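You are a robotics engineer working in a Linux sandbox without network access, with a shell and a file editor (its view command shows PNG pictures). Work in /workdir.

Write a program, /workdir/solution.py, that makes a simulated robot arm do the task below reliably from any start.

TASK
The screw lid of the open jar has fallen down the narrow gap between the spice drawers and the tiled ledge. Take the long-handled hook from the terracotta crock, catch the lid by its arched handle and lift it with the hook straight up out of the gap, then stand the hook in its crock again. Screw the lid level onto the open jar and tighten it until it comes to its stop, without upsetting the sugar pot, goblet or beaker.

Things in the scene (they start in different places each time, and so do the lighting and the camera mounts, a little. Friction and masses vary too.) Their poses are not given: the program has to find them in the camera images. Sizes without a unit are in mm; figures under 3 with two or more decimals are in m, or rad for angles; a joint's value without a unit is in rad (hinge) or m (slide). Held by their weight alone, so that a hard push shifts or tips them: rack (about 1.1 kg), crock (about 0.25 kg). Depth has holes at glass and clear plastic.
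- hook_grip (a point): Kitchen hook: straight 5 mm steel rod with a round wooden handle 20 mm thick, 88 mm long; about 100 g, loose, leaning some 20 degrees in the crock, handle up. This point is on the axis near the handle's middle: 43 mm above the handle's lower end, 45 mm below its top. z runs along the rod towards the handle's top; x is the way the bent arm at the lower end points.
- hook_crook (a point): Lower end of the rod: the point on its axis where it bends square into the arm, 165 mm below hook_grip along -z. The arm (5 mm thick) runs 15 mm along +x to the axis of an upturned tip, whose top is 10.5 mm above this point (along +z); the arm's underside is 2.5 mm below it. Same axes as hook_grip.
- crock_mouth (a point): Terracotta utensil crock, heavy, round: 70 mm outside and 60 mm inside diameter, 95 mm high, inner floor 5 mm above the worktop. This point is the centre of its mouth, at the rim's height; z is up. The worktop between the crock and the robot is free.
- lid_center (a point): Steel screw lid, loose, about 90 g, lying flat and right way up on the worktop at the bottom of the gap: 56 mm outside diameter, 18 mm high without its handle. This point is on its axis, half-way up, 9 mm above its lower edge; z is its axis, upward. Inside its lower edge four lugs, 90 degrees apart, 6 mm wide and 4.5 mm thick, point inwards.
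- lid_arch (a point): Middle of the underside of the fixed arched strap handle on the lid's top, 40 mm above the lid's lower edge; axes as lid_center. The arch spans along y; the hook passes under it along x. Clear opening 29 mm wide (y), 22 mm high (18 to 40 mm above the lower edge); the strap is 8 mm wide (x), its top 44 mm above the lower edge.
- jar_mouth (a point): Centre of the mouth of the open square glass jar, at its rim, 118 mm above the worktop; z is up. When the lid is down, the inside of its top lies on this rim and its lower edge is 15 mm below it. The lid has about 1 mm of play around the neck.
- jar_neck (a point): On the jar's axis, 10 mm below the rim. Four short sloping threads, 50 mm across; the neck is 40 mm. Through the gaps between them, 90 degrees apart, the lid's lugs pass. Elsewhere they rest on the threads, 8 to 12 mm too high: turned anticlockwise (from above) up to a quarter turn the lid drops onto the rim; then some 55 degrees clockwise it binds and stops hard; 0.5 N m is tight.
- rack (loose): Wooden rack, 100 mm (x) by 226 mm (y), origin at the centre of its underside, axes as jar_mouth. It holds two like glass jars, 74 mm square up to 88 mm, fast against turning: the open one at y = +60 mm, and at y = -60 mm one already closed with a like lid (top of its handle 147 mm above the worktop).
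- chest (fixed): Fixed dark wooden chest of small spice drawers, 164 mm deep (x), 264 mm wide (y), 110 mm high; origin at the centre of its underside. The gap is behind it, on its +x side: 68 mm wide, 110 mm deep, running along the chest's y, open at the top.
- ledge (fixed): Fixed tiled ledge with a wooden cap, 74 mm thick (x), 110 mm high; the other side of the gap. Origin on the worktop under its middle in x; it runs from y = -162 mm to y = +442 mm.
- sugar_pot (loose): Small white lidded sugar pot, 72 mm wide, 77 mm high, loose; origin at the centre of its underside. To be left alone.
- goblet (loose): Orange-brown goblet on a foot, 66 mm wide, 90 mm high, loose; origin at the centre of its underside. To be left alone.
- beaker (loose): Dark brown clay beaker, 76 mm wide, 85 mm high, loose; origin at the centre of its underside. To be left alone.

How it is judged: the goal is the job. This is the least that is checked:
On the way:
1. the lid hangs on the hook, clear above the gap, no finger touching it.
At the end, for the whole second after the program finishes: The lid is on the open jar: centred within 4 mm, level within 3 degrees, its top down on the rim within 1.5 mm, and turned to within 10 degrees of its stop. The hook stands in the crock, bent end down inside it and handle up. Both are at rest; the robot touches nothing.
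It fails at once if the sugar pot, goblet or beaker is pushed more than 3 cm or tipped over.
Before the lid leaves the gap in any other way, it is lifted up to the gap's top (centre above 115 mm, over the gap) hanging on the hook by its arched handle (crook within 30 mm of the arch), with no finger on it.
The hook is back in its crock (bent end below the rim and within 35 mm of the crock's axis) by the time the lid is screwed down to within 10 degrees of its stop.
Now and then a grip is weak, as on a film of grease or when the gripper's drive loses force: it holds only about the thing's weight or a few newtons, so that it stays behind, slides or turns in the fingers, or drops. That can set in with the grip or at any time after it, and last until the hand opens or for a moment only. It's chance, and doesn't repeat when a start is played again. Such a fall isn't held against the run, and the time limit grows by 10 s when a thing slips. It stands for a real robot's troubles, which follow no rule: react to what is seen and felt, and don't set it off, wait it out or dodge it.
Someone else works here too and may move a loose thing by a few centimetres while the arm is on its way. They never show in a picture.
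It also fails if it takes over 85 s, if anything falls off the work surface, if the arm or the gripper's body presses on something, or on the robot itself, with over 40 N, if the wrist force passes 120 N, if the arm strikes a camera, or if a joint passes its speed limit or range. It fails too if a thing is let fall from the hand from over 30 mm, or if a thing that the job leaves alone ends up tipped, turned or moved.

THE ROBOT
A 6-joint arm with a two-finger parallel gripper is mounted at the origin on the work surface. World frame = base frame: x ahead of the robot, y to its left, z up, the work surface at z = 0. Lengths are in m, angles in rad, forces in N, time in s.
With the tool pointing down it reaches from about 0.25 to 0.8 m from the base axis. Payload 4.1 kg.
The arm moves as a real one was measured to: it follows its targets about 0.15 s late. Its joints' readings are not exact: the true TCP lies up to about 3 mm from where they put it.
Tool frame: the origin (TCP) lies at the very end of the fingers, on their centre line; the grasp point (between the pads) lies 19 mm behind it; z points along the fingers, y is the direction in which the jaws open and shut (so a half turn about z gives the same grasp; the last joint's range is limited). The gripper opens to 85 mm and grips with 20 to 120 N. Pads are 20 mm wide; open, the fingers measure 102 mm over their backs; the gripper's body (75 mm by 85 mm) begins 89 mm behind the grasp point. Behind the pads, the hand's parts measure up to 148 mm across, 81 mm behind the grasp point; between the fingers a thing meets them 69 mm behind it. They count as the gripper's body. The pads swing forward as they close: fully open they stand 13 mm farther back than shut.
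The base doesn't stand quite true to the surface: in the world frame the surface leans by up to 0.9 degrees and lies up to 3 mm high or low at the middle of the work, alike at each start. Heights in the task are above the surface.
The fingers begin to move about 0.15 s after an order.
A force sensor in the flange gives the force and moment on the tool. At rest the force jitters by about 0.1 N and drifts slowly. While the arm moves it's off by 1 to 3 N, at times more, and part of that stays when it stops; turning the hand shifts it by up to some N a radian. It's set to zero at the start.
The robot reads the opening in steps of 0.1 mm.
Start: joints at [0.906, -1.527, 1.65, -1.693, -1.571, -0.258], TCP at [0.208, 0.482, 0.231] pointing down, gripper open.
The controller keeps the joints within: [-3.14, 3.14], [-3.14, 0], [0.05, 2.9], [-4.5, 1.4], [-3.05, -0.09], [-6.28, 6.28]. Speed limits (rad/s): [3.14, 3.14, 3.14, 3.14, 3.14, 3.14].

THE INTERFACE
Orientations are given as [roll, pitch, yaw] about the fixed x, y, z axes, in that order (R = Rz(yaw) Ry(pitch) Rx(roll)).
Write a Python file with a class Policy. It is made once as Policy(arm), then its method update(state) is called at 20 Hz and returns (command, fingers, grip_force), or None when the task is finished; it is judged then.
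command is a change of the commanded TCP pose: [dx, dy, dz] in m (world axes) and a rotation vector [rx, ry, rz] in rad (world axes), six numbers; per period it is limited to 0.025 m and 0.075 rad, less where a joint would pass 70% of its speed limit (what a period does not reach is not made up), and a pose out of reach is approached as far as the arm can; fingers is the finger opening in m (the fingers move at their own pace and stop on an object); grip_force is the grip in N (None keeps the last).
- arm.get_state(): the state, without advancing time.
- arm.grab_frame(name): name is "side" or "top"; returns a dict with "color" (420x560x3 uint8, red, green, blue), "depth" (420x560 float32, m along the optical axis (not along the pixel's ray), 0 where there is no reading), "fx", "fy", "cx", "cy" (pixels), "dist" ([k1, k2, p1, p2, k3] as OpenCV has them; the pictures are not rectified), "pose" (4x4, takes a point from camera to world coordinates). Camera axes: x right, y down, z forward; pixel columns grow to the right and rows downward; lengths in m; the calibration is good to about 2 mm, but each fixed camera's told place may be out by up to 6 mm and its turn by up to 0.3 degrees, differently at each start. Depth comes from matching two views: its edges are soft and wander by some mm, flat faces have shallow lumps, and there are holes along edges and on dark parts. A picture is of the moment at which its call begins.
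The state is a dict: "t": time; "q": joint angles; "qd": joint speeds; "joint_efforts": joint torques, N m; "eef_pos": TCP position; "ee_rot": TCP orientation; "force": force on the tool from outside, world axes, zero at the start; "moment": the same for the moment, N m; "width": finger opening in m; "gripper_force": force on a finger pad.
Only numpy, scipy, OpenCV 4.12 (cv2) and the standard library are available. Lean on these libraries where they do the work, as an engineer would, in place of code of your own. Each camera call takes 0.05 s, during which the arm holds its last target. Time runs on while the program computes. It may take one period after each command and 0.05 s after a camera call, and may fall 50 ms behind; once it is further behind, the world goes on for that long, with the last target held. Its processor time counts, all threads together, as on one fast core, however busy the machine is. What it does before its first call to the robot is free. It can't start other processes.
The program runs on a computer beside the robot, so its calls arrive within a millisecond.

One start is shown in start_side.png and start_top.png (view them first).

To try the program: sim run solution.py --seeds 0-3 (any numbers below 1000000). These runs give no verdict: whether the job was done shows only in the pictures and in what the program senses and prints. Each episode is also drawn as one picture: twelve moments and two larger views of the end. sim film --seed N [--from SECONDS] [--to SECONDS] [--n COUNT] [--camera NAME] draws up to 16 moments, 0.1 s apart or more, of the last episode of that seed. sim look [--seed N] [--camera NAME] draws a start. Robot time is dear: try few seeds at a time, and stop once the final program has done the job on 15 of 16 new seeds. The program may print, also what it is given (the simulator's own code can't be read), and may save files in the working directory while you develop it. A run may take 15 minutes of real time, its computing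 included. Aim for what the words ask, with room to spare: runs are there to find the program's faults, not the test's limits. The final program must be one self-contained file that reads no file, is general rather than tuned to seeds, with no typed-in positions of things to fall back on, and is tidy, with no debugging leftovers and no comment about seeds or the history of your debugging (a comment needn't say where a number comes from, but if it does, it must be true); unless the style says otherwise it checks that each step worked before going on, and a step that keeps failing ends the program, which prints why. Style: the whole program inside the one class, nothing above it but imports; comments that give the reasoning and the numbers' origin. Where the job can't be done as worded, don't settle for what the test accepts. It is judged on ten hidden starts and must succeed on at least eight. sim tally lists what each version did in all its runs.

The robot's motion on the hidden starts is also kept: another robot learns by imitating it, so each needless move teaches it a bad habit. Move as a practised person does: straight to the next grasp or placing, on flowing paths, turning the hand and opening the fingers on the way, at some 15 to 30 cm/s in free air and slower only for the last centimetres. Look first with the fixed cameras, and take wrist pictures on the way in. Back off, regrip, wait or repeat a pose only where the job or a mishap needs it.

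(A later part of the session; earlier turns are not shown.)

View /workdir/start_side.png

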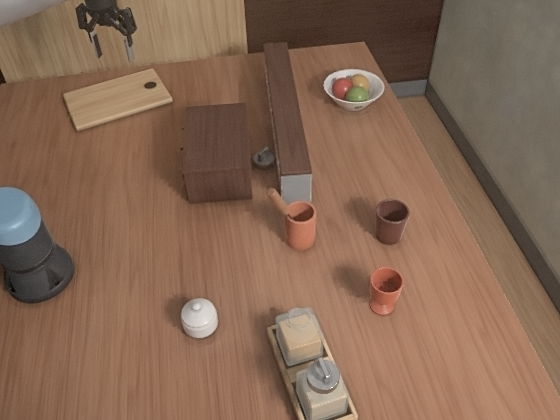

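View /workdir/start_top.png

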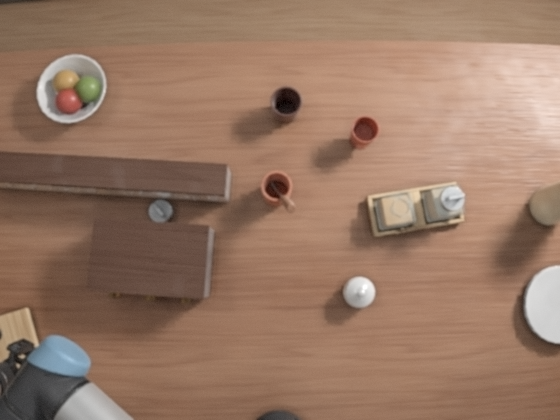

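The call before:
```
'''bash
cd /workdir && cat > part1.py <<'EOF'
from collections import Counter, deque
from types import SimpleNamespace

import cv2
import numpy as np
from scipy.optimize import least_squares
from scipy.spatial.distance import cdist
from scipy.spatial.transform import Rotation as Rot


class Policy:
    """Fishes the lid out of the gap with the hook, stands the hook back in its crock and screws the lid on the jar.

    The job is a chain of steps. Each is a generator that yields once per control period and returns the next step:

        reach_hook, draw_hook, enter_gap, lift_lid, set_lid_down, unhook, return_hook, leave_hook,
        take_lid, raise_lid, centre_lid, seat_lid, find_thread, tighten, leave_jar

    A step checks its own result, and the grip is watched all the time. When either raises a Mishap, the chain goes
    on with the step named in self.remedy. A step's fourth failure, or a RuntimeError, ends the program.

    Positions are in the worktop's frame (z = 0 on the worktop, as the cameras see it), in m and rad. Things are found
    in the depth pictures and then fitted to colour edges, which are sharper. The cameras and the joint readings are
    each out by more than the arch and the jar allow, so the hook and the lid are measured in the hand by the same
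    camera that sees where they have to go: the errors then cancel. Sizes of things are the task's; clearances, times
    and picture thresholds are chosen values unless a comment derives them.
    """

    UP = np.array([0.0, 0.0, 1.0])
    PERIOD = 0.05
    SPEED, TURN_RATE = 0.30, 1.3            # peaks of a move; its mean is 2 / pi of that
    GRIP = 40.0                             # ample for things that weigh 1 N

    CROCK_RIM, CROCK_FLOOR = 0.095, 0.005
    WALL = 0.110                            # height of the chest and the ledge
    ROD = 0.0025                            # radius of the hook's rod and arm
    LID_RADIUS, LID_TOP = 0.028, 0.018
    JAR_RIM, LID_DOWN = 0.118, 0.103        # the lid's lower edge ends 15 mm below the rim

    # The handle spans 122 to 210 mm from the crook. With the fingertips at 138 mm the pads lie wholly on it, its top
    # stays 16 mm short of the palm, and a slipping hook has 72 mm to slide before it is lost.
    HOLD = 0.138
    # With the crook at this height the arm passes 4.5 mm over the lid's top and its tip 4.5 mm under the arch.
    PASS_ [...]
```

        self.remedy = self.put_lid_back
        yield from self.grasp_lid(self.look_for_lid)
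        self.move_lid(self.lid + 0.145 * self.UP, 0.9)
        yield from self.until(left=0.5)
        return self.centre_lid

    def centre_lid(self):
        """Measures the jar just before the lid hides it, then the lid 7 mm above the rim, with the same camera."""
        self.remedy = self.put_lid_back
        self.move_lid(self.rack + 0.145 * self.UP, R=self.pointing_down(self.facing_camera()))
        yield from self.until(left=0.35)
        before = self.look("side")
        self.fit_rack(before)
        self.move_lid(self.rack + 0.125 * self.UP, 0.55)
        yield from self.until()
        self.remedy, self.wound = self.regrip_on_jar, 0.0
        yield from self.wait(0.1)           # the arm follows late
        view = self.look("side")
        if self.rack_moved(before, view):
            self.remedy = self.back_off_jar
            raise self.Mishap("the rack has been moved")
        error = self.fit_held_lid(view) - self.lid_at(view)
        if np.linalg.norm(error) > 0.008:
            self.remedy = self.put_lid_back
            raise self.Mishap("the lid has shifted in the fingers")
        self.recalibrate(error)
        self.zero = self.force, self.moment
        return self.seat_lid

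    def seat_lid(self):
        """Feels the lid down over the neck. If it stands on the rim instead, tries 2 mm to each side in turn."""
        self.remedy = self.regrip_on_jar
        for offset in ([0, 0, 0], [0, -1, 0], [0, 1, 0], [1, 0, 0], [-1, 0, 0]):
            self.move_lid(self.rack + 0.002 * np.array(offset) + (self.JAR_RIM + 0.003) * self.UP, 0.3)
            yield from self.until()
            yield from self.press()
            if self.lid_at(self)[2] < self.JAR_RIM - 0.0015:    # on the threads it is at 111 to 115 mm
                return self.find_thread
            self.move_lid(self.lid_at(self) + 0.003 * self.UP, 0.35, Rot.from_euler("z", 0.2) * self.goal.R)
            yield from self.until(left=0.1)
        self.remedy = self.back_off_jar
        raise self.Mishap("the lid does not go over the jar's neck")

    def push(self):
        return (self.force - self.zero[0])[2]

    def torque(self):
        return (self.moment - self.zero[1])[2]

    def comply(self, push, turn=0.0, climb=0.0):
        """One period of turning the lid about its axis, pressing down with push and giving way sideways.

        The side load is taken from the moment, which drifts less than the force; its lever was measured as 0.27 m.
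        With the arm's measured 7 to 16 N/mm the gains take up at most 40 % of a load per period, as the arm lags.
        """
        if self.lid_at(self)[2] < self.LID_DOWN - 0.004:
            raise self.Mishap("the fingers are sliding down the lid")
        sideways = np.cross(self.UP, self.moment - self.zero[1]) / 0.27
        load = np.linalg.norm(sideways) + 1e-9
        ignored = 0.8 + 0.06 * abs(self.push())     # pressing off the lid's middle makes a moment too
        give = sideways / load * np.clip(2.5e-5 * (load - ignored), 0, 0.0002)
        rise = np.clip(2e-5 * (self.push() - push), -0.0003, 0.0005) + climb
        R = Rot.from_rotvec(turn * self.UP) * self.goal.R
        self.goal = SimpleNamespace(p=self.lid_at(self.goal) + give + rise * self.UP - R.apply(self.lid_in_hand), R=R)

    def press(self):
        """Lowers the lid until it has borne on something for three periods."""
        steady = 0
        while steady < 3:
            touching = self.push() > 2.0
            steady = steady + 1 if touching else 0
            self.comply(6.0, climb=0.0 if touching else -0.0004)
            yield

    def find_thread(self):
        """Turns the lid anticlockwise, its lugs riding up the threads, until they drop through the gaps."""
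        self.remedy, turned = self.regrip_on_jar, 0.0
        while self.lid_at(self)[2] > self.LID_DOWN + 0.004:     # half-way down from the lowest rest on the threads
            if turned > 2.0:                                    # a quarter turn is all it can need
                raise self.Mishap("the lid does not drop onto the rim")
            if self.push() < 1.5:
                self.comply(6.0, climb=-0.0008)
            else:
                self.comply(6.0, 0.03, 0.00012)                 # climbs most of the threads' measured 5.7 mm/rad
                turned, self.wound = turned + 0.03, 0.0
            yield
        yield from self.press()
        return self.tighten

    def tighten(self):
        """Turns the lid clockwise to 0.5 N m, slowing down before the stop that is due after some 0.96 rad.

        Only friction keeps the rack from turning too, so it is pressed down with 45 N. A slippery one may turn all
        the same, just short of 0.5 N m: the binding before the stop was measured to take up to 0.3 N m, so 0.07 rad
        of turning against more than 0.36 N m also counts as being at the stop.
        """
        self.remedy, self.grip = self.regrip_on_jar, 80.0
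        turned = beyond = 0.0
        while self.torque() < 0.5 and beyond < 0.07:
            if turned > 1.4:
                raise self.Mishap("the lid does not come to its stop")
            rate = min(0.01 + 0.3 * turned, np.interp(self.wound, [0.5, 0.75], [0.04, 0.012]))
            if self.torque() > 0.36:
                rate = 0.007
                beyond += rate
            self.comply(45.0, -rate)
            turned, self.wound = turned + rate, self.wound + rate
            yield
        self.tightness = self.torque()
        self.goal.R = self.R                # unload the arm, so that it does not spring when the fingers open
        for _ in range(5):
            self.comply(0.0)
            yield
        if self.wound < 0.55:
            self.remedy = self.unjam_lid
            raise self.Mishap("the lid binds too early")
        return self.leave_jar

    def leave_jar(self):
        yield from self.release(0.08)
        self.go(self.goal.p + 0.085 * self.UP, None, 0.7)       # the lid's handle is 44 mm high
        yield from self.until()
        view = self.look("side")
        height = self.lid_height(view)
        if height > self.LID_DOWN + 0.0045:                     # on the threads it would be at least 8 mm up
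            raise self.Mishap("the lid is not down on the rim")
        print(f"Done: the lid was turned {np.degrees(self.wound):.0f} degrees to {self.tightness:.2f} N m; "
              f"its lower edge is seen at {1000 * height:.0f} mm.")
        yield from self.wait(0.1)

    # ------------------------------------------------------------------ remedies for the lid

    def back_off_jar(self):
        """Takes the lid aside, so that the jar can be measured again."""
        self.remedy, self.watch.trusted = self.put_lid_back, True
        self.move_lid(self.lid_at(self.goal) + 0.03 * self.UP)
        yield from self.until(left=0.2)
        self.move_lid(self.rack + 0.08 * self.unit(self.spot - self.rack) + 0.15 * self.UP)
        yield from self.until()
        return self.centre_lid

    def put_lid_back(self):
        """Sets a badly held lid down on the worktop, by feel as it may have slid, and takes it anew."""
        if np.linalg.norm((self.lid_at(self.goal) - self.lid)[:2]) > 0.01:
            self.move_lid(self.lid + max(0.02, self.lid_at(self.goal)[2]) * self.UP)
            yield from self.until(left=0.3)
        if self.lid_at(self.goal)[2] > self.LID_TOP:            # it cannot slide by more than its own height
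            self.move_lid(self.lid + self.LID_TOP * self.UP)
            yield from self.until()
        yield from self.feel_towards(SimpleNamespace(p=self.lid, R=self.goal.R))
        yield from self.release(0.078)
        self.go(self.lid, None, 0.3)
        yield from self.until()
        return self.raise_lid

    def look_for_lid(self):
        """With an empty hand: looks for the lid on the jar, under the hand, then on the whole worktop."""
        self.remedy = self.look_for_lid
        yield from self.release(0.078)
        self.go(self.goal.p + 0.06 * self.UP)
        yield from self.until()
        view = self.look("side")
        if self.lid_height(view) < self.JAR_RIM + 0.005:
            return self.regrip_on_jar
        seen = self.find_lid(view, self.goal.p, 0.15)
        if not seen:
            yield from self.stand_clear()
            seen = self.find_lid(self.look("top"), self.spot, 0.45)
        if not seen:
            raise RuntimeError("the lid has fallen and does not lie the right way up anywhere on the worktop")
        self.lid = seen[0]
        things = self.points(self.cameras["top"].backdrop, self.lid, 0.09)
        things = things[things[:, 2] > 0.012] - self.lid
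        half_hand = np.interp(things[:, 2], [0.03, 0.06], [0.055, 0.078])      # 102 mm wide below, 148 mm above
        for self.lid_turn in np.radians([0, 30, -30, 60, -60, 90]):
            x, y, _ = abs(self.pointing_down(self.facing_camera() + self.lid_turn).inv().apply(things)).T
            if np.sum((x < 0.022) & (y < half_hand)) < 5:
                return self.take_lid
        raise RuntimeError("the lid has fallen where the hand has no room to take it")

    def regrip_on_jar(self):
        """Leaves the lid on the jar, sees how high it sits, and takes it anew with the wrist unwound."""
        if self.watch and self.lid_at(self)[2] > self.JAR_RIM:
            self.move_lid(self.rack + self.JAR_RIM * self.UP)
            yield from self.until()
        self.remedy = self.look_for_lid
        yield from self.release(0.078)
        self.go(self.rack + 0.11 * self.UP, self.pointing_down(self.facing_camera()))
        yield from self.until()
        height = self.lid_height(self.look("side"))
        if height > self.JAR_RIM + 0.005:
            raise self.Mishap("the lid is not on the jar")
        height = self.LID_DOWN if height < self.LID_DOWN + 0.004 else min(height, self.JAR_RIM)
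        self.lid = self.rack + height * self.UP
        self.go(self.lid, None, 0.3)
        yield from self.until()
        yield from self.wait(0.1)
        self.remedy = self.regrip_on_jar
        yield from self.grasp_lid(self.look_for_lid)
        self.lid = self.spot                # where put_lid_back is to leave it
        if height > self.JAR_RIM - 0.003:   # it is not over the neck yet
            return self.back_off_jar
        yield from self.press()
        return self.find_thread

    def unjam_lid(self):
        """Undoes the turn that was made."""
        self.remedy, self.watch.trusted = self.regrip_on_jar, True
        while self.wound > 0:
            self.comply(6.0, 0.03)
            self.wound -= 0.03
            yield
        return self.find_thread

EOF
cat > part2.py <<'EOF'
    # ------------------------------------------------------------------ motion
    # A pose is anything with a position p and a rotation R: self (as measured), self.goal (where the moves under way
    # end), self.sent (the command so far), or a picture (the hand's pose when it was taken).

    def sense(self, state):
        back = self.frame_R.inv()
        self.t, self.q = state["t"], state["q"]
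        self.p = back.apply(state["eef_pos"] - self.frame_p)
        self.R = back * Rot.from_euler("xyz", state["ee_rot"])
        self.force, self.moment = back.apply(state["force"]), back.apply(state["moment"])
        self.width, self.squeeze = state["width"], state["gripper_force"]

    def recalibrate(self, error):
        """Shifts the robot's idea of where its hand is by what the camera has shown. The arm does not move."""
        self.frame_p = self.frame_p - self.frame_R.apply(error)
        for pose in (self, self.goal, self.sent):
            pose.p = pose.p + error

    def go(self, p, R=None, time=None):
        """Starts a move from the last goal. It is added to the moves still under way, which rounds the corners."""
        R = self.goal.R if R is None else R
        shift, turn = p - self.goal.p, (R * self.goal.R.inv()).as_rotvec()
        least = np.pi / 2 * max(np.linalg.norm(shift) / self.SPEED, np.linalg.norm(turn) / self.TURN_RATE)
        time = max(time or 0.4, least)
        self.moves.append(SimpleNamespace(shift=shift, turn=turn, time=time, left=time))
        self.goal = SimpleNamespace(p=np.array(p), R=R)

    def command(self):
        """This period's share of the moves, each of which follows half a cosine wave."""
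        elapsed = np.clip(self.t - self.sent_at, self.PERIOD, 2 * self.PERIOD)     # a picture takes a period
        self.sent_at = self.t
        p, R = self.goal.p, self.goal.R
        for move in reversed(self.moves):
            p, R = p - move.shift, Rot.from_rotvec(-move.turn) * R
        for move in self.moves:
            move.left = max(0.0, move.left - elapsed)
            done = (1 + np.cos(np.pi * move.left / move.time)) / 2
            p, R = p + done * move.shift, Rot.from_rotvec(done * move.turn) * R
        while self.moves and self.moves[0].left == 0:
            self.moves.pop(0)
        # The controller drops what exceeds 25 mm, 0.075 rad or 0.11 rad of a joint (70 % of its speed) in a period.
        # Stay just inside that, a joint's share estimated with a lever of 0.4 m, and make up the rest later.
        shift, turn = p - self.sent.p, (R * self.sent.R.inv()).as_rotvec()
        far, wide = np.linalg.norm(shift), np.linalg.norm(turn)
        excess = max(1.0, far / 0.024, wide / 0.072, (wide + far / 0.4) / 0.105)
        shift, turn = shift / excess, turn / excess
        self.sent = SimpleNamespace(p=self.sent.p + shift, R=Rot.from_rotvec(turn) * self.sent.R)
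        return np.r_[self.frame_R.apply(shift), self.frame_R.apply(turn)]

    def until(self, left=0.0):
        """Goes on until no move has more than so many seconds left."""
        while any(move.left > left + 1e-6 for move in self.moves):
            yield

    def wait(self, time):
        end = self.t + time - 1e-6
        while self.t < end:
            yield

    def halt(self):
        self.moves = []
        self.goal = SimpleNamespace(p=self.p, R=self.R)

    def feel_towards(self, pose):
        """Moves down to a pose at 3 cm/s, and stops earlier on a push of 5 N from below."""
        free = self.force[2] - self.upthrust()
        self.go(pose.p, pose.R, 0.1 + np.linalg.norm(pose.p - self.goal.p) / 0.03)
        end = self.t + self.moves[-1].time + 0.2
        while self.t < end:
            if self.force[2] - free > 5:
                self.halt()
                self.goal.p = self.goal.p + 0.0005 * self.UP
                yield from self.wait(0.2)
                return
            free += 0.1 * (self.force[2] - free)    # follows the sensor's drift
            yield

    def nearest(self, angle, now):
        """Of two headings half a turn apart, the nearer one, unless it leaves the last joint no room for the screw."""
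        turn = self.wrap(angle - now, np.pi)
        if abs(self.q[5] - turn) > 3.6:
            turn += np.pi * np.sign(self.q[5])
        return now + turn

    def pointing_down(self, yaw):
        return Rot.from_euler("xz", [np.pi, self.nearest(yaw, self.heading(self.goal.R.apply([1, 0, 0])))])

    def lid_at(self, pose):
        """The middle of the held lid's lower edge."""
        return pose.p + pose.R.apply(self.lid_in_hand)

    def move_lid(self, to, time=None, R=None):
        R = self.goal.R if R is None else R
        self.go(to - R.apply(self.lid_in_hand), R, time)

    def anchor_hook(self, crook, axis, arm):
        """Notes how the hook, still resting on something, sits in the hand. Pictures refine this later.

        The crook's height is known from what it rests on, and the jaws centre it in y. What stays unsure is its
        spin about the rod, and how far it lies along swing, the level direction between the jaws.
        """
        back = self.R.inv()
        x, _, z = self.R.as_matrix().T
        crook = back.apply(crook - self.p) * [1, 0, 1]
        self.held = SimpleNamespace(base=crook, crook=crook, axis=back.apply(axis), zero=back.apply(arm), spin=0.0,
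                                    swing=np.array([1, 0, -x[2] / z[2]]), shift=np.zeros(3), sightings=[])

    def hook_axes(self, spin=None):
        """The hook's axes (x along the arm, z up the rod) in the tool frame."""
        z = self.held.axis
        x = self.unit(self.held.zero - (self.held.zero @ z) * z)
        spin = self.held.spin if spin is None else spin
        return Rot.from_matrix(np.c_[x, np.cross(z, x), z]) * Rot.from_euler("z", spin)

    def crook_at(self, pose):
        return pose.p + pose.R.apply(self.held.crook)

    def arm_heading(self):
        return self.heading((self.goal.R * self.hook_axes()).apply([1, 0, 0]))

    def carrying(self, crook, heading, lean=0.0):
        """The hand's pose that puts the crook at a point, with the arm on a heading and the handle leaning back."""
        R = Rot.from_euler("yz", [-lean, heading]) * self.hook_axes().inv()
        return SimpleNamespace(p=crook - R.apply(self.held.crook), R=R)

    def carry(self, crook, heading, lean=0.0, time=None):
        pose = self.carrying(crook, heading, lean)
        self.go(pose.p, pose.R, time)

    # ------------------------------------------------------------------ pictures

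    def look(self, name):
        self.sense(self.arm.get_state())
        frame = self.arm.grab_frame(name)
        color, depth = frame["color"], frame["depth"]
        if name not in self.cameras:
            K = np.array([[frame["fx"], 0, frame["cx"]], [0, frame["fy"], frame["cy"]], [0, 0, 1]])
            flat, _ = cv2.initInverseRectificationMap(K, frame["dist"], None, np.eye(3), depth.shape[::-1],
                                                      cv2.CV_32FC2)
            self.cameras[name] = SimpleNamespace(K=K, dist=frame["dist"], pose=frame["pose"].copy(),
                                                 rays=np.dstack([flat, np.ones_like(depth)]))
        return SimpleNamespace(camera=self.cameras[name], color=color, depth=depth, p=self.p, R=self.R, xyz=None)

    def cloud(self, view):
        """Each pixel's point. view.solid marks those away from depth edges, where points float between two faces."""
        if view.xyz is None:
            depth = cv2.medianBlur(view.depth, 3)
            step = cv2.morphologyEx(depth, cv2.MORPH_GRADIENT, np.ones((3, 3)))
            view.solid = (depth > 0) & (step < 0.015)
            depth[depth == 0] = 9.0         # puts the holes far below everything
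            view.xyz = cv2.transform(view.camera.rays * depth[..., None], view.camera.pose[:3])
        return view.xyz

    def within(self, view, near, radius):
        xyz = self.cloud(view)
        return (xyz[..., 0] - near[0]) ** 2 + (xyz[..., 1] - near[1]) ** 2 < radius ** 2

    def points(self, view, near, radius, solid=True):
        close = self.within(view, near, radius)
        return view.xyz[close & view.solid if solid else close].astype(float)

    def blobs(self, view, mask):
        """The points of each patch of a mask, largest first."""
        _, labels, stats, _ = cv2.connectedComponentsWithStats(mask.astype(np.uint8))
        for label in np.argsort(-stats[1:, cv2.CC_STAT_AREA]) + 1:
            x, y, w, h, area = stats[label]
            if area >= 10:
                box = np.s_[y:y + h, x:x + w]
                yield self.cloud(view)[box][labels[box] == label].astype(float)

    def newcomers(self, view):
        """Pixels where something now lies that was not in the first picture. Hook and lid are 18 mm thick or more."""
        higher = self.cloud(view)[..., 2] > self.cloud(view.camera.backdrop)[..., 2] + 0.009
        return cv2.blur(higher.astype(np.float32), (3, 3)) > 0.7

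    def project(self, view, points):
        camera = view.camera
        local = (np.reshape(points, (-1, 3)) - camera.pose[:3, 3]) @ camera.pose[:3, :3]
        uv = cv2.projectPoints(local, np.zeros(3), np.zeros(3), camera.K, camera.dist)[0]
        return uv.reshape(np.shape(points)[:-1] + (2,))

    @staticmethod
    def sample(image, uv):
        return cv2.remap(image, uv.astype(np.float32), None, cv2.INTER_LINEAR, borderMode=cv2.BORDER_REPLICATE)

    @staticmethod
    def warmth(color):
        """Red against blue: near 0 on steel and well above it on wood, in light and shade alike."""
        red, blue = color[..., 0] + np.float32(8), color[..., 2] + np.float32(8)
        return (red - blue) / (red + blue)

    def outline(self, view, solid):
        """A convex solid's outline in the picture: its corners' indices and pixels, its sides' normals and lengths."""
        uv = self.project(view, solid)
        order = cv2.convexHull(uv.astype(np.float32), returnPoints=False)[:, 0]
        sides = np.roll(uv[order], -1, axis=0) - uv[order]
        lengths = np.linalg.norm(sides, axis=1)
        return order, uv[order], sides[:, ::-1] * [1, -1] / lengths[:, None], lengths

    def outside(self, view, solid, uv):
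        """How far pixels lie outside a solid's outline; negative inside."""
        _, corners, normals, _ = self.outline(view, solid)
        return (uv @ normals.T - np.sum(normals * corners, axis=1)).max(axis=1)

    def contour(self, view, solid):
        """Points of a solid a pixel apart along its outline, and the outline's normals there."""
        order, _, normals, lengths = self.outline(view, solid)
        ends = np.r_[0, np.cumsum(lengths)]
        along = np.arange(0.5, ends[-1], 1.0)
        loop = solid[np.r_[order, order[0]]]
        points = np.column_stack([np.interp(along, ends, axis) for axis in loop.T])
        return points, normals[np.searchsorted(ends, along) - 1]

    def fit_edges(self, view, points, normals, reach, pivot=None):
        """The shift in x and y, and the turn about a pivot, that lay a contour on the strongest colour edges in reach.

        One more unknown lets the whole outline swell or shrink, as blur makes it do, without pulling it aside.
        """
        uv = self.project(view, points)
        steps = np.arange(-reach - 0.75, reach + 0.76, 0.25)
        color = self.sample(view.color.astype(np.float32), uv[:, None] + steps[:, None] * normals[:, None])
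        profile = np.dstack([color @ [0.3, 0.59, 0.11] / 120, 2.5 * self.warmth(color)])
        rise = np.linalg.norm(profile[:, 6:] - profile[:, :-6], axis=2)
        weight = np.maximum(rise - 0.7 * rise.max(axis=1, keepdims=True), 0) + 1e-9
        offsets = weight @ steps[3:-3] / weight.sum(axis=1)

        motions = [*np.eye(3)[:2]] + ([] if pivot is None else [np.cross(self.UP, points - pivot)])
        slopes = [np.sum((self.project(view, points + 1e-3 * motion) - uv) * normals, axis=1) for motion in motions]
        slopes = np.column_stack([1e3 * slope for slope in slopes] + [np.ones(len(uv))])
        fit = least_squares(lambda x: slopes @ x - offsets, np.zeros(len(motions) + 1), jac=lambda x: slopes.copy(),
                            loss="cauchy", f_scale=0.4, x_scale="jac")
        return fit.x[:-1]

    # ------------------------------------------------------------------ the first look

    def survey(self):
        top, side = self.look("top"), self.look("side")
        top.camera.backdrop, side.camera.backdrop = top, side
        self.level([top, side])
        self.sense(self.arm.get_state())
        self.goal, self.sent, self.home = (SimpleNamespace(p=self.p, R=self.R) for _ in range(3))
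        self.sent_at = self.t

        self.find_gap(top, side)
        self.crock = self.find_crock(side, self.find_handle_top(top), reach=0.09)
        self.fit_hook([top, side])
        seen = (self.find_lid(top, self.gap_middle, 0.2, in_gap=True)
                or self.find_lid(side, self.gap_middle, 0.2, in_gap=True))
        if not seen:
            raise RuntimeError("the lid is not to be seen in the gap")
        self.lid, self.lid_yaw = seen
        self.find_rack(top)
        self.find_spot(top)

    def level(self, views):
        """Fits the worktop's plane in each picture, and corrects each camera's tilt and height to put it at z = 0."""
        planes = []
        for view in views:
            points = self.cloud(view)[::4, ::4][view.solid[::4, ::4]].astype(float)
            x, y, z = points.T
            inliers = points = points[(abs(z) < 0.025) & (np.hypot(x, y) < 0.9) & (x > 0.15)]
            for _ in range(4):
                middle, normal = inliers.mean(axis=0), np.linalg.eigh(np.cov(inliers.T))[1][:, 0]
                inliers = points[abs((points - middle) @ normal) < 0.005]
            planes.append((middle, normal * np.sign(normal[2])))
        up = self.unit(sum(normal for _, normal in planes))
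        self.frame_R = Rot.from_rotvec(np.cross(self.UP, up))
        levels = []
        for view, (middle, normal) in zip(views, planes):
            pose = view.camera.pose
            height = (pose[:3, 3] - middle) @ normal
            pose[:3, :3] = (self.frame_R.inv() * Rot.from_rotvec(np.cross(normal, up))).as_matrix() @ pose[:3, :3]
            pose[:3, 3] = self.frame_R.inv().apply(pose[:3, 3])
            levels.append(pose[2, 3] - height)
            pose[2, 3] = height
            view.xyz = None
        # The worktop lies within 3 mm of the base's level; any more is the cameras' error.
        self.frame_p = up * np.clip(np.mean(levels), -0.003, 0.003)

    def find_gap(self, top, side):
        """Finds the chest, the wider of the two large faces 110 mm high, and makes both cameras agree on its place."""
        faces = self.blobs(top, (abs(self.cloud(top)[..., 2] - self.WALL) < 0.008) & top.solid)
        boxes = []
        for _, face in zip(range(2), faces):
            corners = cv2.boxPoints(cv2.minAreaRect(face[:, :2].astype(np.float32)))
            short, long = sorted(np.diff(corners[:3], axis=0), key=np.linalg.norm)
            boxes.append((np.linalg.norm(short), np.r_[corners.mean(axis=0), 0.0], self.heading(long) + np.pi / 2))
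        if len(boxes) < 2:
            raise RuntimeError("the chest and the ledge are not to be seen")
        (_, ledge, yaw), (_, guess, _) = sorted(boxes, key=lambda box: box[0])
        yaw += np.pi * ((ledge - guess) @ self.ray(yaw) < 0)
        from_top, _ = self.fit_chest(top, guess, yaw)
        from_side, yaw = self.fit_chest(side, guess, yaw)
        chest = (from_top + from_side) / 2
        for view, seen in ((top, from_top), (side, from_side)):
            view.camera.pose[:3, 3] += chest - seen
            view.xyz = None
        self.gap_across, self.gap_along = self.ray(yaw), self.ray(yaw + np.pi / 2)
        self.gap_middle = chest + (0.164 + 0.068) / 2 * self.gap_across

    def fit_chest(self, view, centre, yaw):
        """Fits the chest's top face, 164 by 264 mm, to the colour edges."""
        for reach in (7.0, 2.5, 1.5):
            face = np.array([centre + x * self.ray(yaw) + y * self.ray(yaw + np.pi / 2) + self.WALL * self.UP
                             for x in (-0.082, 0.082) for y in (-0.132, 0.132)])
            points, normals = self.contour(view, face)
            dx, dy, turn = self.fit_edges(view, points[::3], normals[::3], reach, pivot=centre)
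            centre, yaw = centre + [dx, dy, 0.0], yaw + turn
        return centre, yaw

    def find_spot(self, view):
        """A place for the lid on the free worktop between the crock and the robot, with 10 cm of room if it can be."""
        wanted = self.crock * (1 - 0.2 / np.linalg.norm(self.crock))
        things = self.points(view, wanted, 0.25)
        things = things[things[:, 2] > 0.015, :2][::4]
        steps = np.mgrid[-0.06:0.061:0.01, -0.06:0.061:0.01].reshape(2, -1).T
        room = cdist(wanted[:2] + steps, things).min(axis=1, initial=0.1)
        self.spot = wanted + np.r_[steps[np.argmax(room - 0.2 * np.linalg.norm(steps, axis=1))], 0.0]

    # ------------------------------------------------------------------ seeing the crock and the hook

    def find_handle_top(self, view):
        """The handle's top, about 0.2 m up, is the only slim thing in reach above the jars' 147 mm."""
        for blob in self.blobs(view, (self.cloud(view)[..., 2] > 0.16) & (view.depth > 0)):
            middle = np.median(blob, axis=0)
            slim = np.ptp(blob[:, :2], axis=0).max() < 0.06
            if slim and blob[:, 2].max() < 0.225 and 0.25 < np.hypot(*middle[:2]) < 0.8:
                return middle
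        raise RuntimeError("the hook's handle is not to be seen")

    def find_crock(self, view, near, reach=0.048):
        """Votes for, then fits, a circle of the mean radius of the crock's outer and inner wall."""
        radius = 0.0325
        wall = self.points(view, near, reach + 0.045)
        wall = wall[(wall[:, 2] > 0.025) & (wall[:, 2] < 0.1), :2]
        trials = near[:2] + np.mgrid[-reach:reach:0.006, -reach:reach:0.006].reshape(2, -1).T
        votes = np.sum(abs(cdist(trials, wall[::len(wall) // 300 + 1]) - radius) < 0.006, axis=1)
        if votes.max() < 20:
            raise RuntimeError("the crock is not to be seen")
        centre = trials[votes.argmax()]
        wall = wall[np.linalg.norm(wall - centre, axis=1) < 0.045]
        fit = least_squares(lambda c: np.linalg.norm(wall - c, axis=1) - radius, centre, loss="cauchy", f_scale=0.004)
        return np.r_[fit.x, 0.0]

    def handle_points(self, view, solid=True):
        """Points above the crock at the handle's height, less those of the hand."""
        points = self.points(view, self.crock, 0.11, solid)
        x, y, z = ((points - view.p) @ view.R.as_matrix()).T
        hand = (z < 0.008) & (np.hypot(x, y) < 0.085)
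        return points[(points[:, 2] > 0.125) & (points[:, 2] < 0.215) & ~hand]

    def hook_in_crock(self, view):
        return len(self.handle_points(view, solid=False)) > 30

    def fit_hook(self, views):
        """Fits the lean of a rod that lies against the crock's rim, and follows it down to the crock's floor."""
        cores = []
        for view in views:
            skin = self.handle_points(view)
            rays = skin - view.camera.pose[:3, 3]
            # The axis of the 20 mm handle lies some 7 mm behind its visible skin, on average.
            cores.append(skin + 0.007 * rays / np.linalg.norm(rays, axis=1, keepdims=True))
        core = np.vstack(cores)
        if len(core) < 10:
            raise RuntimeError("the hook's handle is not to be seen")

        def line(x):
            rim = self.crock + 0.0273 * self.ray(x[0]) + self.CROCK_RIM * self.UP      # 30 mm less the slanting rod
            return rim, np.sin(x[1]) * self.ray(x[0]) + np.cos(x[1]) * self.UP

        def misfit(x):
            rim, axis = line(x)
            return np.cross(core - rim, axis).ravel()

        start = [self.heading(np.median(core, axis=0) - self.crock), self.LEAN]
        rim, self.axis = line(least_squares(misfit, start, loss="soft_l1", f_scale=0.005).x)
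        self.crook = rim - self.axis * (self.CROCK_RIM - self.CROCK_FLOOR - self.ROD) / self.axis[2]

    def novelty(self, view, uv):
        """How much pixels look like a thin thing in front of the first picture. The rod is too thin for depth alone."""
        backdrop = view.camera.backdrop
        now, then = (self.sample(picture.color, uv) + np.float32(8) for picture in (view, backdrop))
        ratio = np.clip(128 + 200 * np.log(now / then), 0, 255).astype(np.uint8)
        ratio = (ratio.astype(np.float32) - cv2.medianBlur(ratio, 25)) / 200       # takes out the arm's broad shadow
        change = np.tanh(np.hypot(ratio.mean(axis=2), 1.5 * (ratio[..., 0] - ratio[..., 2])) / 0.15)
        in_front = (view.depth < backdrop.depth - 0.012) | (view.depth == 0)
        in_front = cv2.GaussianBlur(self.sample(in_front.astype(np.float32), uv), (0, 0), 3)
        return (change + 0.25) * np.minimum(1, 2 * in_front)

    def sight_hook(self, view):
        """Matches drawings of the hook's lower end, one for each spin, to a picture, on a grid of half pixels."""
        held = self.held
        crook, axis = self.crook_at(view), view.R.apply(held.axis)
        foot, head = self.project(view, np.array([crook, crook + 0.05 * axis]))
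        down = self.unit(foot - head)
        axes = np.array([[down[1], -down[0]], down])

        def grid(margin):
            return np.dstack(np.meshgrid(np.arange(-11 - margin, 11.1 + margin, 0.5),
                                         np.arange(-20 - margin, 10.1 + margin, 0.5)))

        patch, cell = self.novelty(view, foot + grid(self.SEARCH) @ axes), grid(0)
        arms = (view.R * self.hook_axes(self.SPINS)).apply([0.015, 0, 0])
        bends = (self.project(view, crook + np.stack([arms, arms + 0.008 * axis], axis=1)) - foot) @ axes.T
        matches = []
        for elbow, tip in bends:
            shape = np.zeros(np.multiply(cell.shape[:2], 4), np.uint8)      # drawn four times finer, then shrunk
            line = (np.array([[0, -25], [0, 0], elbow, tip]) - cell[0, 0]) * 8 + 1.5
            cv2.polylines(shape, [line.round().astype(np.int32)], False, 255, 20)
            shape = cv2.resize(shape, cell.shape[1::-1], interpolation=cv2.INTER_AREA).astype(np.float32)
            matches.append(cv2.matchTemplate(patch, cv2.GaussianBlur(shape, (0, 0), 1.5), cv2.TM_CCOEFF_NORMED))
        held.sightings.append(SimpleNamespace(camera=view.camera, p=view.p - held.shift, R=view.R, foot=foot,
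                                              axes=axes, matches=np.array(matches)))
        return self.solve_hook()

    def solve_hook(self):
        """Weighs all sightings for the hook's spin and swing and the hand's error. Returns the last one's match."""
        held = self.held
        fits = sum(seen.matches.max(axis=(1, 2)) for seen in held.sightings) + 0.08 * np.cos(self.SPINS)
        best = np.argmax(fits)
        held.spin = self.SPINS[best]

        # Trials of the hand's error in x and y and of the swing, weighted by how large each is likely to be.
        ranges = np.linspace(-0.009, 0.009, 25), np.linspace(-0.014, 0.014, 29), np.linspace(-0.015, 0.015, 31)
        trials = np.stack(np.meshgrid(*ranges, indexing="ij"), axis=-1)
        score = -0.5 * np.sum((trials / [0.003, 0.004, 0.006]) ** 2, axis=-1)
        for seen in held.sightings:
            steps = 1e-3 * np.array([[0, 0, 0], [1, 0, 0], [0, 1, 0], seen.R.apply(held.swing)])
            uv = self.project(seen, seen.p + seen.R.apply(held.base) + steps)
            cell = ((uv[0] - seen.foot + trials @ (uv[1:] - uv[0]) * 1e3) @ seen.axes.T + self.SEARCH) * 2
            match = self.sample(seen.matches[best], cell.reshape(len(cell), -1, 2)).reshape(score.shape)
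            score += 25 * match
        weight = np.exp(score - score.max())
        weight /= weight.sum()
        dx, dy, swing = np.tensordot(weight, trials, 3)

        held.crook = held.base + swing * held.swing
        held.axis = self.unit(np.array([0, 0, -0.019]) - held.crook)       # the rod runs through the grasp point
        shift = np.array([dx, dy, 0.0])
        self.recalibrate(shift - held.shift)
        held.shift = shift
        return np.sum(weight * match)

    def find_hook_in_hand(self, view):
        """After a slip: tries every line down from the pads, and every length, for the best fit to the rod."""
        corner = self.project(view, view.p) - [70, 0]
        patch = self.novelty(view, corner + np.dstack(np.meshgrid(np.arange(0, 140, 0.5), np.arange(0, 110, 0.5))))
        turns, offsets = np.mgrid[-0.6:0.6:0.01, -0.008:0.0081:0.004].reshape(2, -1)
        downs = np.c_[np.sin(turns), 0 * turns, np.cos(turns)]
        lengths = np.arange(0.05, 0.26, 0.002)
        rods = [0, 0, -0.019] + offsets[:, None, None] * [1, 0, 0] + lengths[:, None] * downs[:, None]
        seen = self.sample(patch, 2 * (self.project(view, view.p + rods @ view.R.as_matrix().T) - corner))
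        score = np.cumsum(seen - 0.35, axis=1) * ((lengths > 0.135) & (lengths < 0.225))
        line, end = np.unravel_index(score.argmax(), score.shape)
        if score.max() <= 0.1 * end:
            raise RuntimeError("the hook is in the fingers, but is not to be seen")
        self.held.axis, self.held.crook = -downs[line], rods[line, end] - 0.005 * downs[line]

    def find_fallen_hook(self, top, side):
        """Finds the handle as a new wooden thing of its shape, and a tilt of the hand that has room to take it."""
        height = self.cloud(top)[..., 2]
        wood = self.newcomers(top) & (self.warmth(top.color) > 0.1) & (height > 0.008) & (height < 0.225)
        wood &= ~self.within(top, self.crock, 0.04) & ~self.within(top, self.rack, 0.07)
        for blob in self.blobs(top, wood):
            variances, axes = np.linalg.eigh(np.cov(blob.T))
            _, across, along = np.sqrt(abs(variances))
            if 0.018 < along < 0.04 and across < 0.01:      # points of 88 by 20 mm spread by 25 and 6 mm
                break
        else:
            raise RuntimeError("the hook has fallen and is not to be seen")
        middle, axis = blob.mean(axis=0), axes[:, 2] * np.sign(axes[2, 2])
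        if axis[2] < 0.35:
            # It lies flat. The rod is at the end where the wood below has turned grey.
            ends = middle + np.multiply.outer(np.outer([1, -1], np.linspace(0.06, 0.14, 30)), axis)
            greyed = self.warmth(top.camera.backdrop.color) - self.warmth(top.color)
            ahead, behind = self.sample(greyed, self.project(top, ends)).mean(axis=1)
            axis = self.unit(axis * [1, 1, 0]) * np.sign(behind - ahead)
            off = middle - self.gap_middle
            if abs(off @ self.gap_across) < 0.034 and abs(off @ self.gap_along) < 0.15 and middle[2] < 0.08:
                raise RuntimeError("the hook has fallen flat into the gap, where the fingers cannot reach")
            middle[2] = 0.01 + self.WALL * (middle[2] > 0.08)
        else:
            middle -= 0.005 * self.UP
        self.axis, self.crook = axis, middle - 0.166 * axis     # the handle's middle is 166 mm from the crook

        things = np.vstack([self.points(view, middle, 0.35)[::3] for view in (top, side)])
        things = things[np.linalg.norm(np.cross(things - middle, axis), axis=1) > 0.02]
        for self.tilt in np.minimum(np.arccos(axis[2]), [0.75, 0.55, 0.35]):
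            tcp, R = self.hook_grasp(self.tilt)
            x, y, z = ((things[things[:, 2] > tcp[2] + 0.01] - tcp) @ R.as_matrix()).T
            # The hand as a box that widens from the fingers to the gripper's body.
            struck = (-0.3 < z) & (z < 0) & (abs(x) < np.interp(-z, [0.08, 0.1], [0.022, 0.045]))
            struck &= abs(y) < np.interp(-z, [0.0, 0.04], [0.035, 0.07])
            if struck.sum() < 5:
                return
        raise RuntimeError("the hook has fallen where the hand has no room to take it")

    # ------------------------------------------------------------------ seeing the lid

    def find_lid(self, view, near, radius, in_gap=False):
        """The place of a lid lying on the worktop and the heading through its arch, or None."""
        xyz = self.cloud(view)
        mask = self.within(view, near, radius) & (xyz[..., 2] > 0.010) & (xyz[..., 2] < 0.05)
        mask &= abs((xyz - self.gap_middle) @ self.gap_across) < 0.024 if in_gap else self.newcomers(view)
        mask &= self.warmth(view.color) < 0.1
        blob = next(self.blobs(view, cv2.morphologyEx(mask.astype(np.uint8), cv2.MORPH_OPEN, np.ones((3, 3)))), None)
        if blob is None or len(blob) < 80:
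            return None
        centre = self.fit_lid_top(view, blob.mean(axis=0) * [1, 1, 0])
        return centre, self.fit_arch(view, centre)

    def fit_lid_top(self, view, centre):
        """Fits the lid's upper rim to where steel gives way to wood, leaving out what the walls or the hand hide."""
        ring = self.ray(np.linspace(0, 2 * np.pi, 48, endpoint=False))
        steps = np.arange(-0.008, 0.0081, 0.0005)
        warmth, pose = self.warmth(view.color), view.camera.pose
        nearest = cv2.erode(np.where(view.depth > 0, view.depth, np.float32(9)), np.ones((5, 5)))
        for _ in range(3):
            top = centre + self.LID_TOP * self.UP
            rim = top + self.LID_RADIUS * ring
            due = (rim - pose[:3, 3]) @ pose[:3, 2]
            out = ring[self.sample(nearest, self.project(view, rim)[None])[0] > due - 0.045]
            if len(out) < 12:
                break
            profile = self.sample(warmth, self.project(view, top + (self.LID_RADIUS + steps)[:, None] * out[:, None]))
            rise = profile[:, 8:] - profile[:, :-8]
            weight = np.maximum(rise - 0.7 * abs(rise.max(axis=1, keepdims=True)), 0) + 1e-9
            edge = weight @ steps[4:-4] / weight.sum(axis=1)
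            fit = least_squares(lambda x: np.r_[out[:, :2] @ x[:2] + x[2] - edge, 2 * x[2]], np.zeros(3),
                                loss="cauchy", f_scale=0.001)
            centre = centre + np.r_[fit.x[:2], 0.0]
        return centre

    def fit_arch(self, view, centre):
        """The heading across which the strap stands out most as a ridge in depth, which may be two pixels off."""
        height = self.cloud(view)[..., 2]
        clear = cv2.erode(((height < 0.055) & (height > -0.02)).astype(np.float32), np.ones((5, 5)))
        yaws = np.radians(np.arange(0, 180, 3))
        along = np.linspace(-0.016, 0.016, 13)[:, None] * self.ray(yaws + np.pi / 2)[:, None, None]
        across = np.array([0, -0.009, 0.009])[:, None, None] * self.ray(yaws)[:, None, None]
        shifts = np.mgrid[-2:3, -2:3].reshape(2, -1).T
        uv = self.project(view, centre + 0.043 * self.UP + along + across) + shifts[:, None, None, None]
        z, ok = (self.sample(image, uv.reshape(len(shifts), -1, 2)).reshape(uv.shape[:-1])
                 for image in (np.clip(height, 0.012, 0.055), clear))
        ridge = (z[:, :, 0] - (z[:, :, 1] + z[:, :, 2]) / 2) * ok[:, :, 0]
        score = ridge.mean(axis=2).max(axis=0)
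        weight = np.maximum(score - 0.85 * score.max(), 0)
        return np.angle(weight @ np.exp(2j * yaws)) / 2

    def fit_held_lid(self, view):
        """Fits the outline of the lid in the hand, less the parts at the pads."""
        centre, jaw = self.lid_at(view), view.R.apply([0, 1, 0])
        for reach in (3.5, 2.0, 1.5):
            points, normals = self.contour(view, self.cylinder(self.LID_RADIUS, 0, self.LID_TOP) + centre)
            keep = abs((points - centre) @ jaw) < 0.024
            centre = centre + np.r_[self.fit_edges(view, points[keep], normals[keep], reach), 0.0]
        return centre

    def lid_height(self, view):
        """The height of the lower edge of a lid on the jar; inf if there is none. The percentile skips the arch."""
        top = self.points(view, self.rack, 0.026)[:, 2]
        top = top[(top > 0.11) & (top < 0.15)]
        return np.percentile(top, 35) - self.LID_TOP if len(top) > 100 else np.inf

    # ------------------------------------------------------------------ seeing the jars
    # self.rack is the point of the worktop under the open jar's axis; the closed jar is 120 mm along the rack's -y.

    def find_rack(self, view):
        """The open jar, roughly: a large hole in the depth (glass), 120 mm from a steel top 121 mm high."""
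        glass = cv2.morphologyEx((view.depth == 0).astype(np.uint8), cv2.MORPH_OPEN, np.ones((9, 9)))
        count, _, stats, middles = cv2.connectedComponentsWithStats(glass)
        if count < 2:
            raise RuntimeError("the jars are not to be seen")
        eye = view.camera.pose[:3, 3]
        rays = self.sample(view.camera.rays, middles[None, 1:])[0] @ view.camera.pose[:3, :3].T
        jars = eye + rays * (0.05 - eye[2]) / rays[:, 2:]
        steel = (abs(self.cloud(view)[..., 2] - 0.122) < 0.008) & view.solid & (self.warmth(view.color) < 0.1)
        lids = [np.median(blob, axis=0) for blob in self.blobs(view, steel) if len(blob) > 100]
        pairs = [(area, jar, lid) for area, jar in zip(stats[1:, cv2.CC_STAT_AREA], jars) for lid in lids
                 if abs(np.linalg.norm((jar - lid)[:2]) - 0.12) < 0.02]
        if not pairs:
            raise RuntimeError("the jars are not to be seen")
        _, jar, lid = max(pairs, key=lambda pair: pair[0])
        self.rack, self.rack_yaw = jar * [1, 1, 0], self.heading(jar - lid) - np.pi / 2

    def rack_solids(self, x, y, yaw):
        """The open jar's body and neck and the closed jar's body and lid. A body was seen to be square up to 83 mm."""
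        body = np.array([[i * a, j * b, z] for i in (-1, 1) for j in (-1, 1) for z in (0.012, 0.083)
                         for a, b in ((0.037, 0.034), (0.034, 0.037))])
        neck = self.cylinder(0.02, 0.09, self.JAR_RIM)
        lid = self.cylinder(self.LID_RADIUS, self.LID_DOWN, self.LID_DOWN + self.LID_TOP)
        turn = Rot.from_euler("z", yaw).as_matrix()
        return [solid @ turn.T + [x, y, 0] for solid in (body, neck, body - [0, 0.12, 0], lid - [0, 0.12, 0])]

    def fit_rack(self, view):
        """Fits the jars to the holes they leave in the depth, which finds them if moved, then to the colour edges."""
        glass = cv2.morphologyEx((view.depth == 0).astype(np.uint8), cv2.MORPH_OPEN, np.ones((5, 5)))
        middle = self.project(view, self.rack - 0.06 * self.ray(self.rack_yaw + np.pi / 2) + 0.06 * self.UP)
        rims = [rim[:, 0] for rim in cv2.findContours(glass, cv2.RETR_LIST, cv2.CHAIN_APPROX_NONE)[0]
                if len(rim) > 60 and np.linalg.norm(rim[:, 0].mean(axis=0) - middle) < 70]
        if not rims:
            raise RuntimeError("the jars are not to be seen")
        bottom = glass.shape[0] - 1         # the picture's border may cut the closed jar
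        rim = np.vstack(rims)[::2]
        rim = rim[rim[:, 1] < bottom]

        def misfit(x):
            *glassy, lid = (self.outside(view, solid, rim) for solid in self.rack_solids(*x))
            return np.maximum(np.min(glassy, axis=0), -lid) + 0.5      # a hole's last pixels lie half a pixel inside

        x = np.r_[self.rack[:2], self.rack_yaw]
        for scale in (5.0, 1.0):
            x = least_squares(misfit, x, loss="cauchy", f_scale=scale, x_scale=[1, 1, 10], xtol=1e-4, max_nfev=12).x

        # Only edges that stand against the worktop or the jars' contents are clear: those of the upper parts.
        for reach in (2.5, 1.5):
            origin = np.r_[x[:2], 0.0]
            shoulder = self.project(view, origin + 0.083 * self.UP)[1]
            body, neck, _, lid = self.rack_solids(*x)
            points, normals = [], []
            for solid, other in ((body, neck), (neck, body), (lid, body)):
                p, n = self.contour(view, solid)
                uv = self.project(view, p)
                keep = (self.outside(view, other, uv) > 1.5) & (uv[:, 1] < bottom - 3)
                keep &= n[:, 1] > -0.4 if solid is lid else (p[:, 2] > 0.05) & (uv[:, 1] < shoulder)
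                points.append(p[keep])
                normals.append(n[keep])
            x = x + self.fit_edges(view, np.vstack(points), np.vstack(normals), reach, pivot=origin)
        self.rack, self.rack_yaw = np.r_[x[:2], 0.0], x[2]

    def rack_moved(self, before, view):
        """Whether the closed jar, which the hand does not hide, looks different in two pictures."""
        jar = self.rack - 0.12 * self.ray(self.rack_yaw + np.pi / 2)
        uv = self.project(view, jar + np.mgrid[-0.05:0.05:0.002, -0.03:0.03:0.002, 0.09:0.1][..., 0].T)
        change = abs(self.sample(self.warmth(view.color), uv) - self.sample(self.warmth(before.color), uv))
        return np.mean(change > 0.06) > 0.08

    # ------------------------------------------------------------------ small geometry

    def cylinder(self, radius, low, high):
        ring = radius * self.ray(np.linspace(0, 2 * np.pi, 32, endpoint=False))
        return np.vstack([ring + low * self.UP, ring + high * self.UP])

    @staticmethod
    def unit(vector):
        return vector / np.linalg.norm(vector)

    @staticmethod
    def ray(angle):
        """The level unit vector on a heading."""
        return np.stack([np.cos(angle), np.sin(angle), np.zeros_like(angle)], axis=-1)

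    @staticmethod
    def heading(vector):
        return np.arctan2(vector[1], vector[0])

    @staticmethod
    def wrap(angle, period=2 * np.pi):
        return (angle + period / 2) % period - period / 2
EOF
cp solution.py v4.py; cat part1.py part2.py > solution.py; rm part1.py part2.py; awk 'length>120{print FILENAME": "FNR": "length}' solution.py; python3 -m pyflakes solution.py 2>&1 | head; cat off.py
cat > harness.py <<'EOF'

import pickle, functools, time as _time
np.set_printoptions(precision=4, suppress=True, linewidth=200)
Base = Policy
class Policy(Base):
    def __init__(self, arm):
        super().__init__(arm)
        self.log, self.frames, self.notes, self.dbg = [], [], [], []
    def note(self, *a):
        self.notes.append(' '.join(['%5.2f' % self.t] + [('%.4f' % x if isinstance(x, float) else str(x)) for x in a]))
    def look(self, name):
        v = super().look(name)
        if len(self.frames) < 36: self.frames.append(dict(name=name, t=self.t, color=v.color, depth=v.depth, p=v.p, R=v.R))
        return v
    def solve_hook(self):
        r = super().solve_hook(); self.note('hook seen', self.held.shift * 1e3, self.held.crook * 1e3, 'spin %.0f match %.2f ' % (np.degrees(self.held.spin), r)); return r
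    def fit_held_lid(self, v):
        r = super().fit_held_lid(v); self.note('held lid', r - self.lid_at(v)); return r
    def lid_height(self, v):
        r = super().lid_height(v); self.note('height', float(r)); return r
    def press(self):
        yield from super().press(); self.note('landed', self.lid_at(self) - self.rack)
    def renew_grip(self):
        self.note('rest renew', float(self.squeeze)); yield from super().renew_grip(); self.note('rest renewed', float(self.squeeze))
    def update(self, state):
        try:
            out = super().update(state)
        except Exception:
            import traceback; print(traceback.format_exc()); out = None
        self.log.append(dict(state, p=self.p, R=self.R, sent=self.sent.p, opening=self.opening))
        if out is None or (state['t'] > 84.5 and not hasattr(self, 'saved')):
            self.saved = 1
            tag = '%05d' % (int(self.cameras['top'].K[0, 0] + self.frames[0]['color'].sum()) % 100000)
            keep = {k: v for k, v in self.__dict__.items() if k not in ('arm', 'job', 'watch', 'hit') and not callable(v)}
            pickle.dump(keep, open('/workdir/data/r%s.pkl' % tag, 'wb'))
            open('/workdir/data/r%s.txt' % tag, 'w').write('\n'.join(self.notes) + '\n')
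            print('TAG', tag)
        return out
def _wrap(n):
    f = getattr(Base, n)
    @functools.wraps(f)
    def g(self):
        self.note('STEP', n); return (yield from f(self))
    setattr(Policy, n, g)
for _n in 'reach_hook draw_hook enter_gap lift_lid set_lid_down unhook return_hook leave_hook take_lid raise_lid centre_lid seat_lid find_thread tighten leave_jar let_hook_settle regrip_in_gap regrip_on_worktop put_hook_back feel_into_crock look_for_hook rescue_hook back_off_jar put_lid_back look_for_lid regrip_on_jar unjam_lid'.split(): _wrap(_n)
EOF
```

```text
import sys,time;from u import *;from solution import Policy
np.set_printoptions(precision=4,suppress=True,linewidth=200)
class Arm:
    def __init__(s,d): s.d=d
    def get_state(s): return s.d['state']
    def grab_frame(s,n): return s.d[n][0]
class P(Policy):
    def note(s,*a):
        if 'edges' not in a[0] or 1: print('   ',*a)
for k in range(8) if __name__=="__main__" else []:
    print(k);p=P(Arm(load(k)));t=time.time();p.survey();t1=time.time()
    v=p.look('side');r=p.find_lid(v,p.lid,.06,True);t2=time.time()
    print('  SIDE',r and ((r[0]-p.lid)*1e3,np.degrees(p.wrap(r[1]-p.lid_yaw,np.pi))));p.fit_rack(v);print('  rack',p.rack,p.rack_yaw,'T',t1-t,t2-t1,time.time()-t2)
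```

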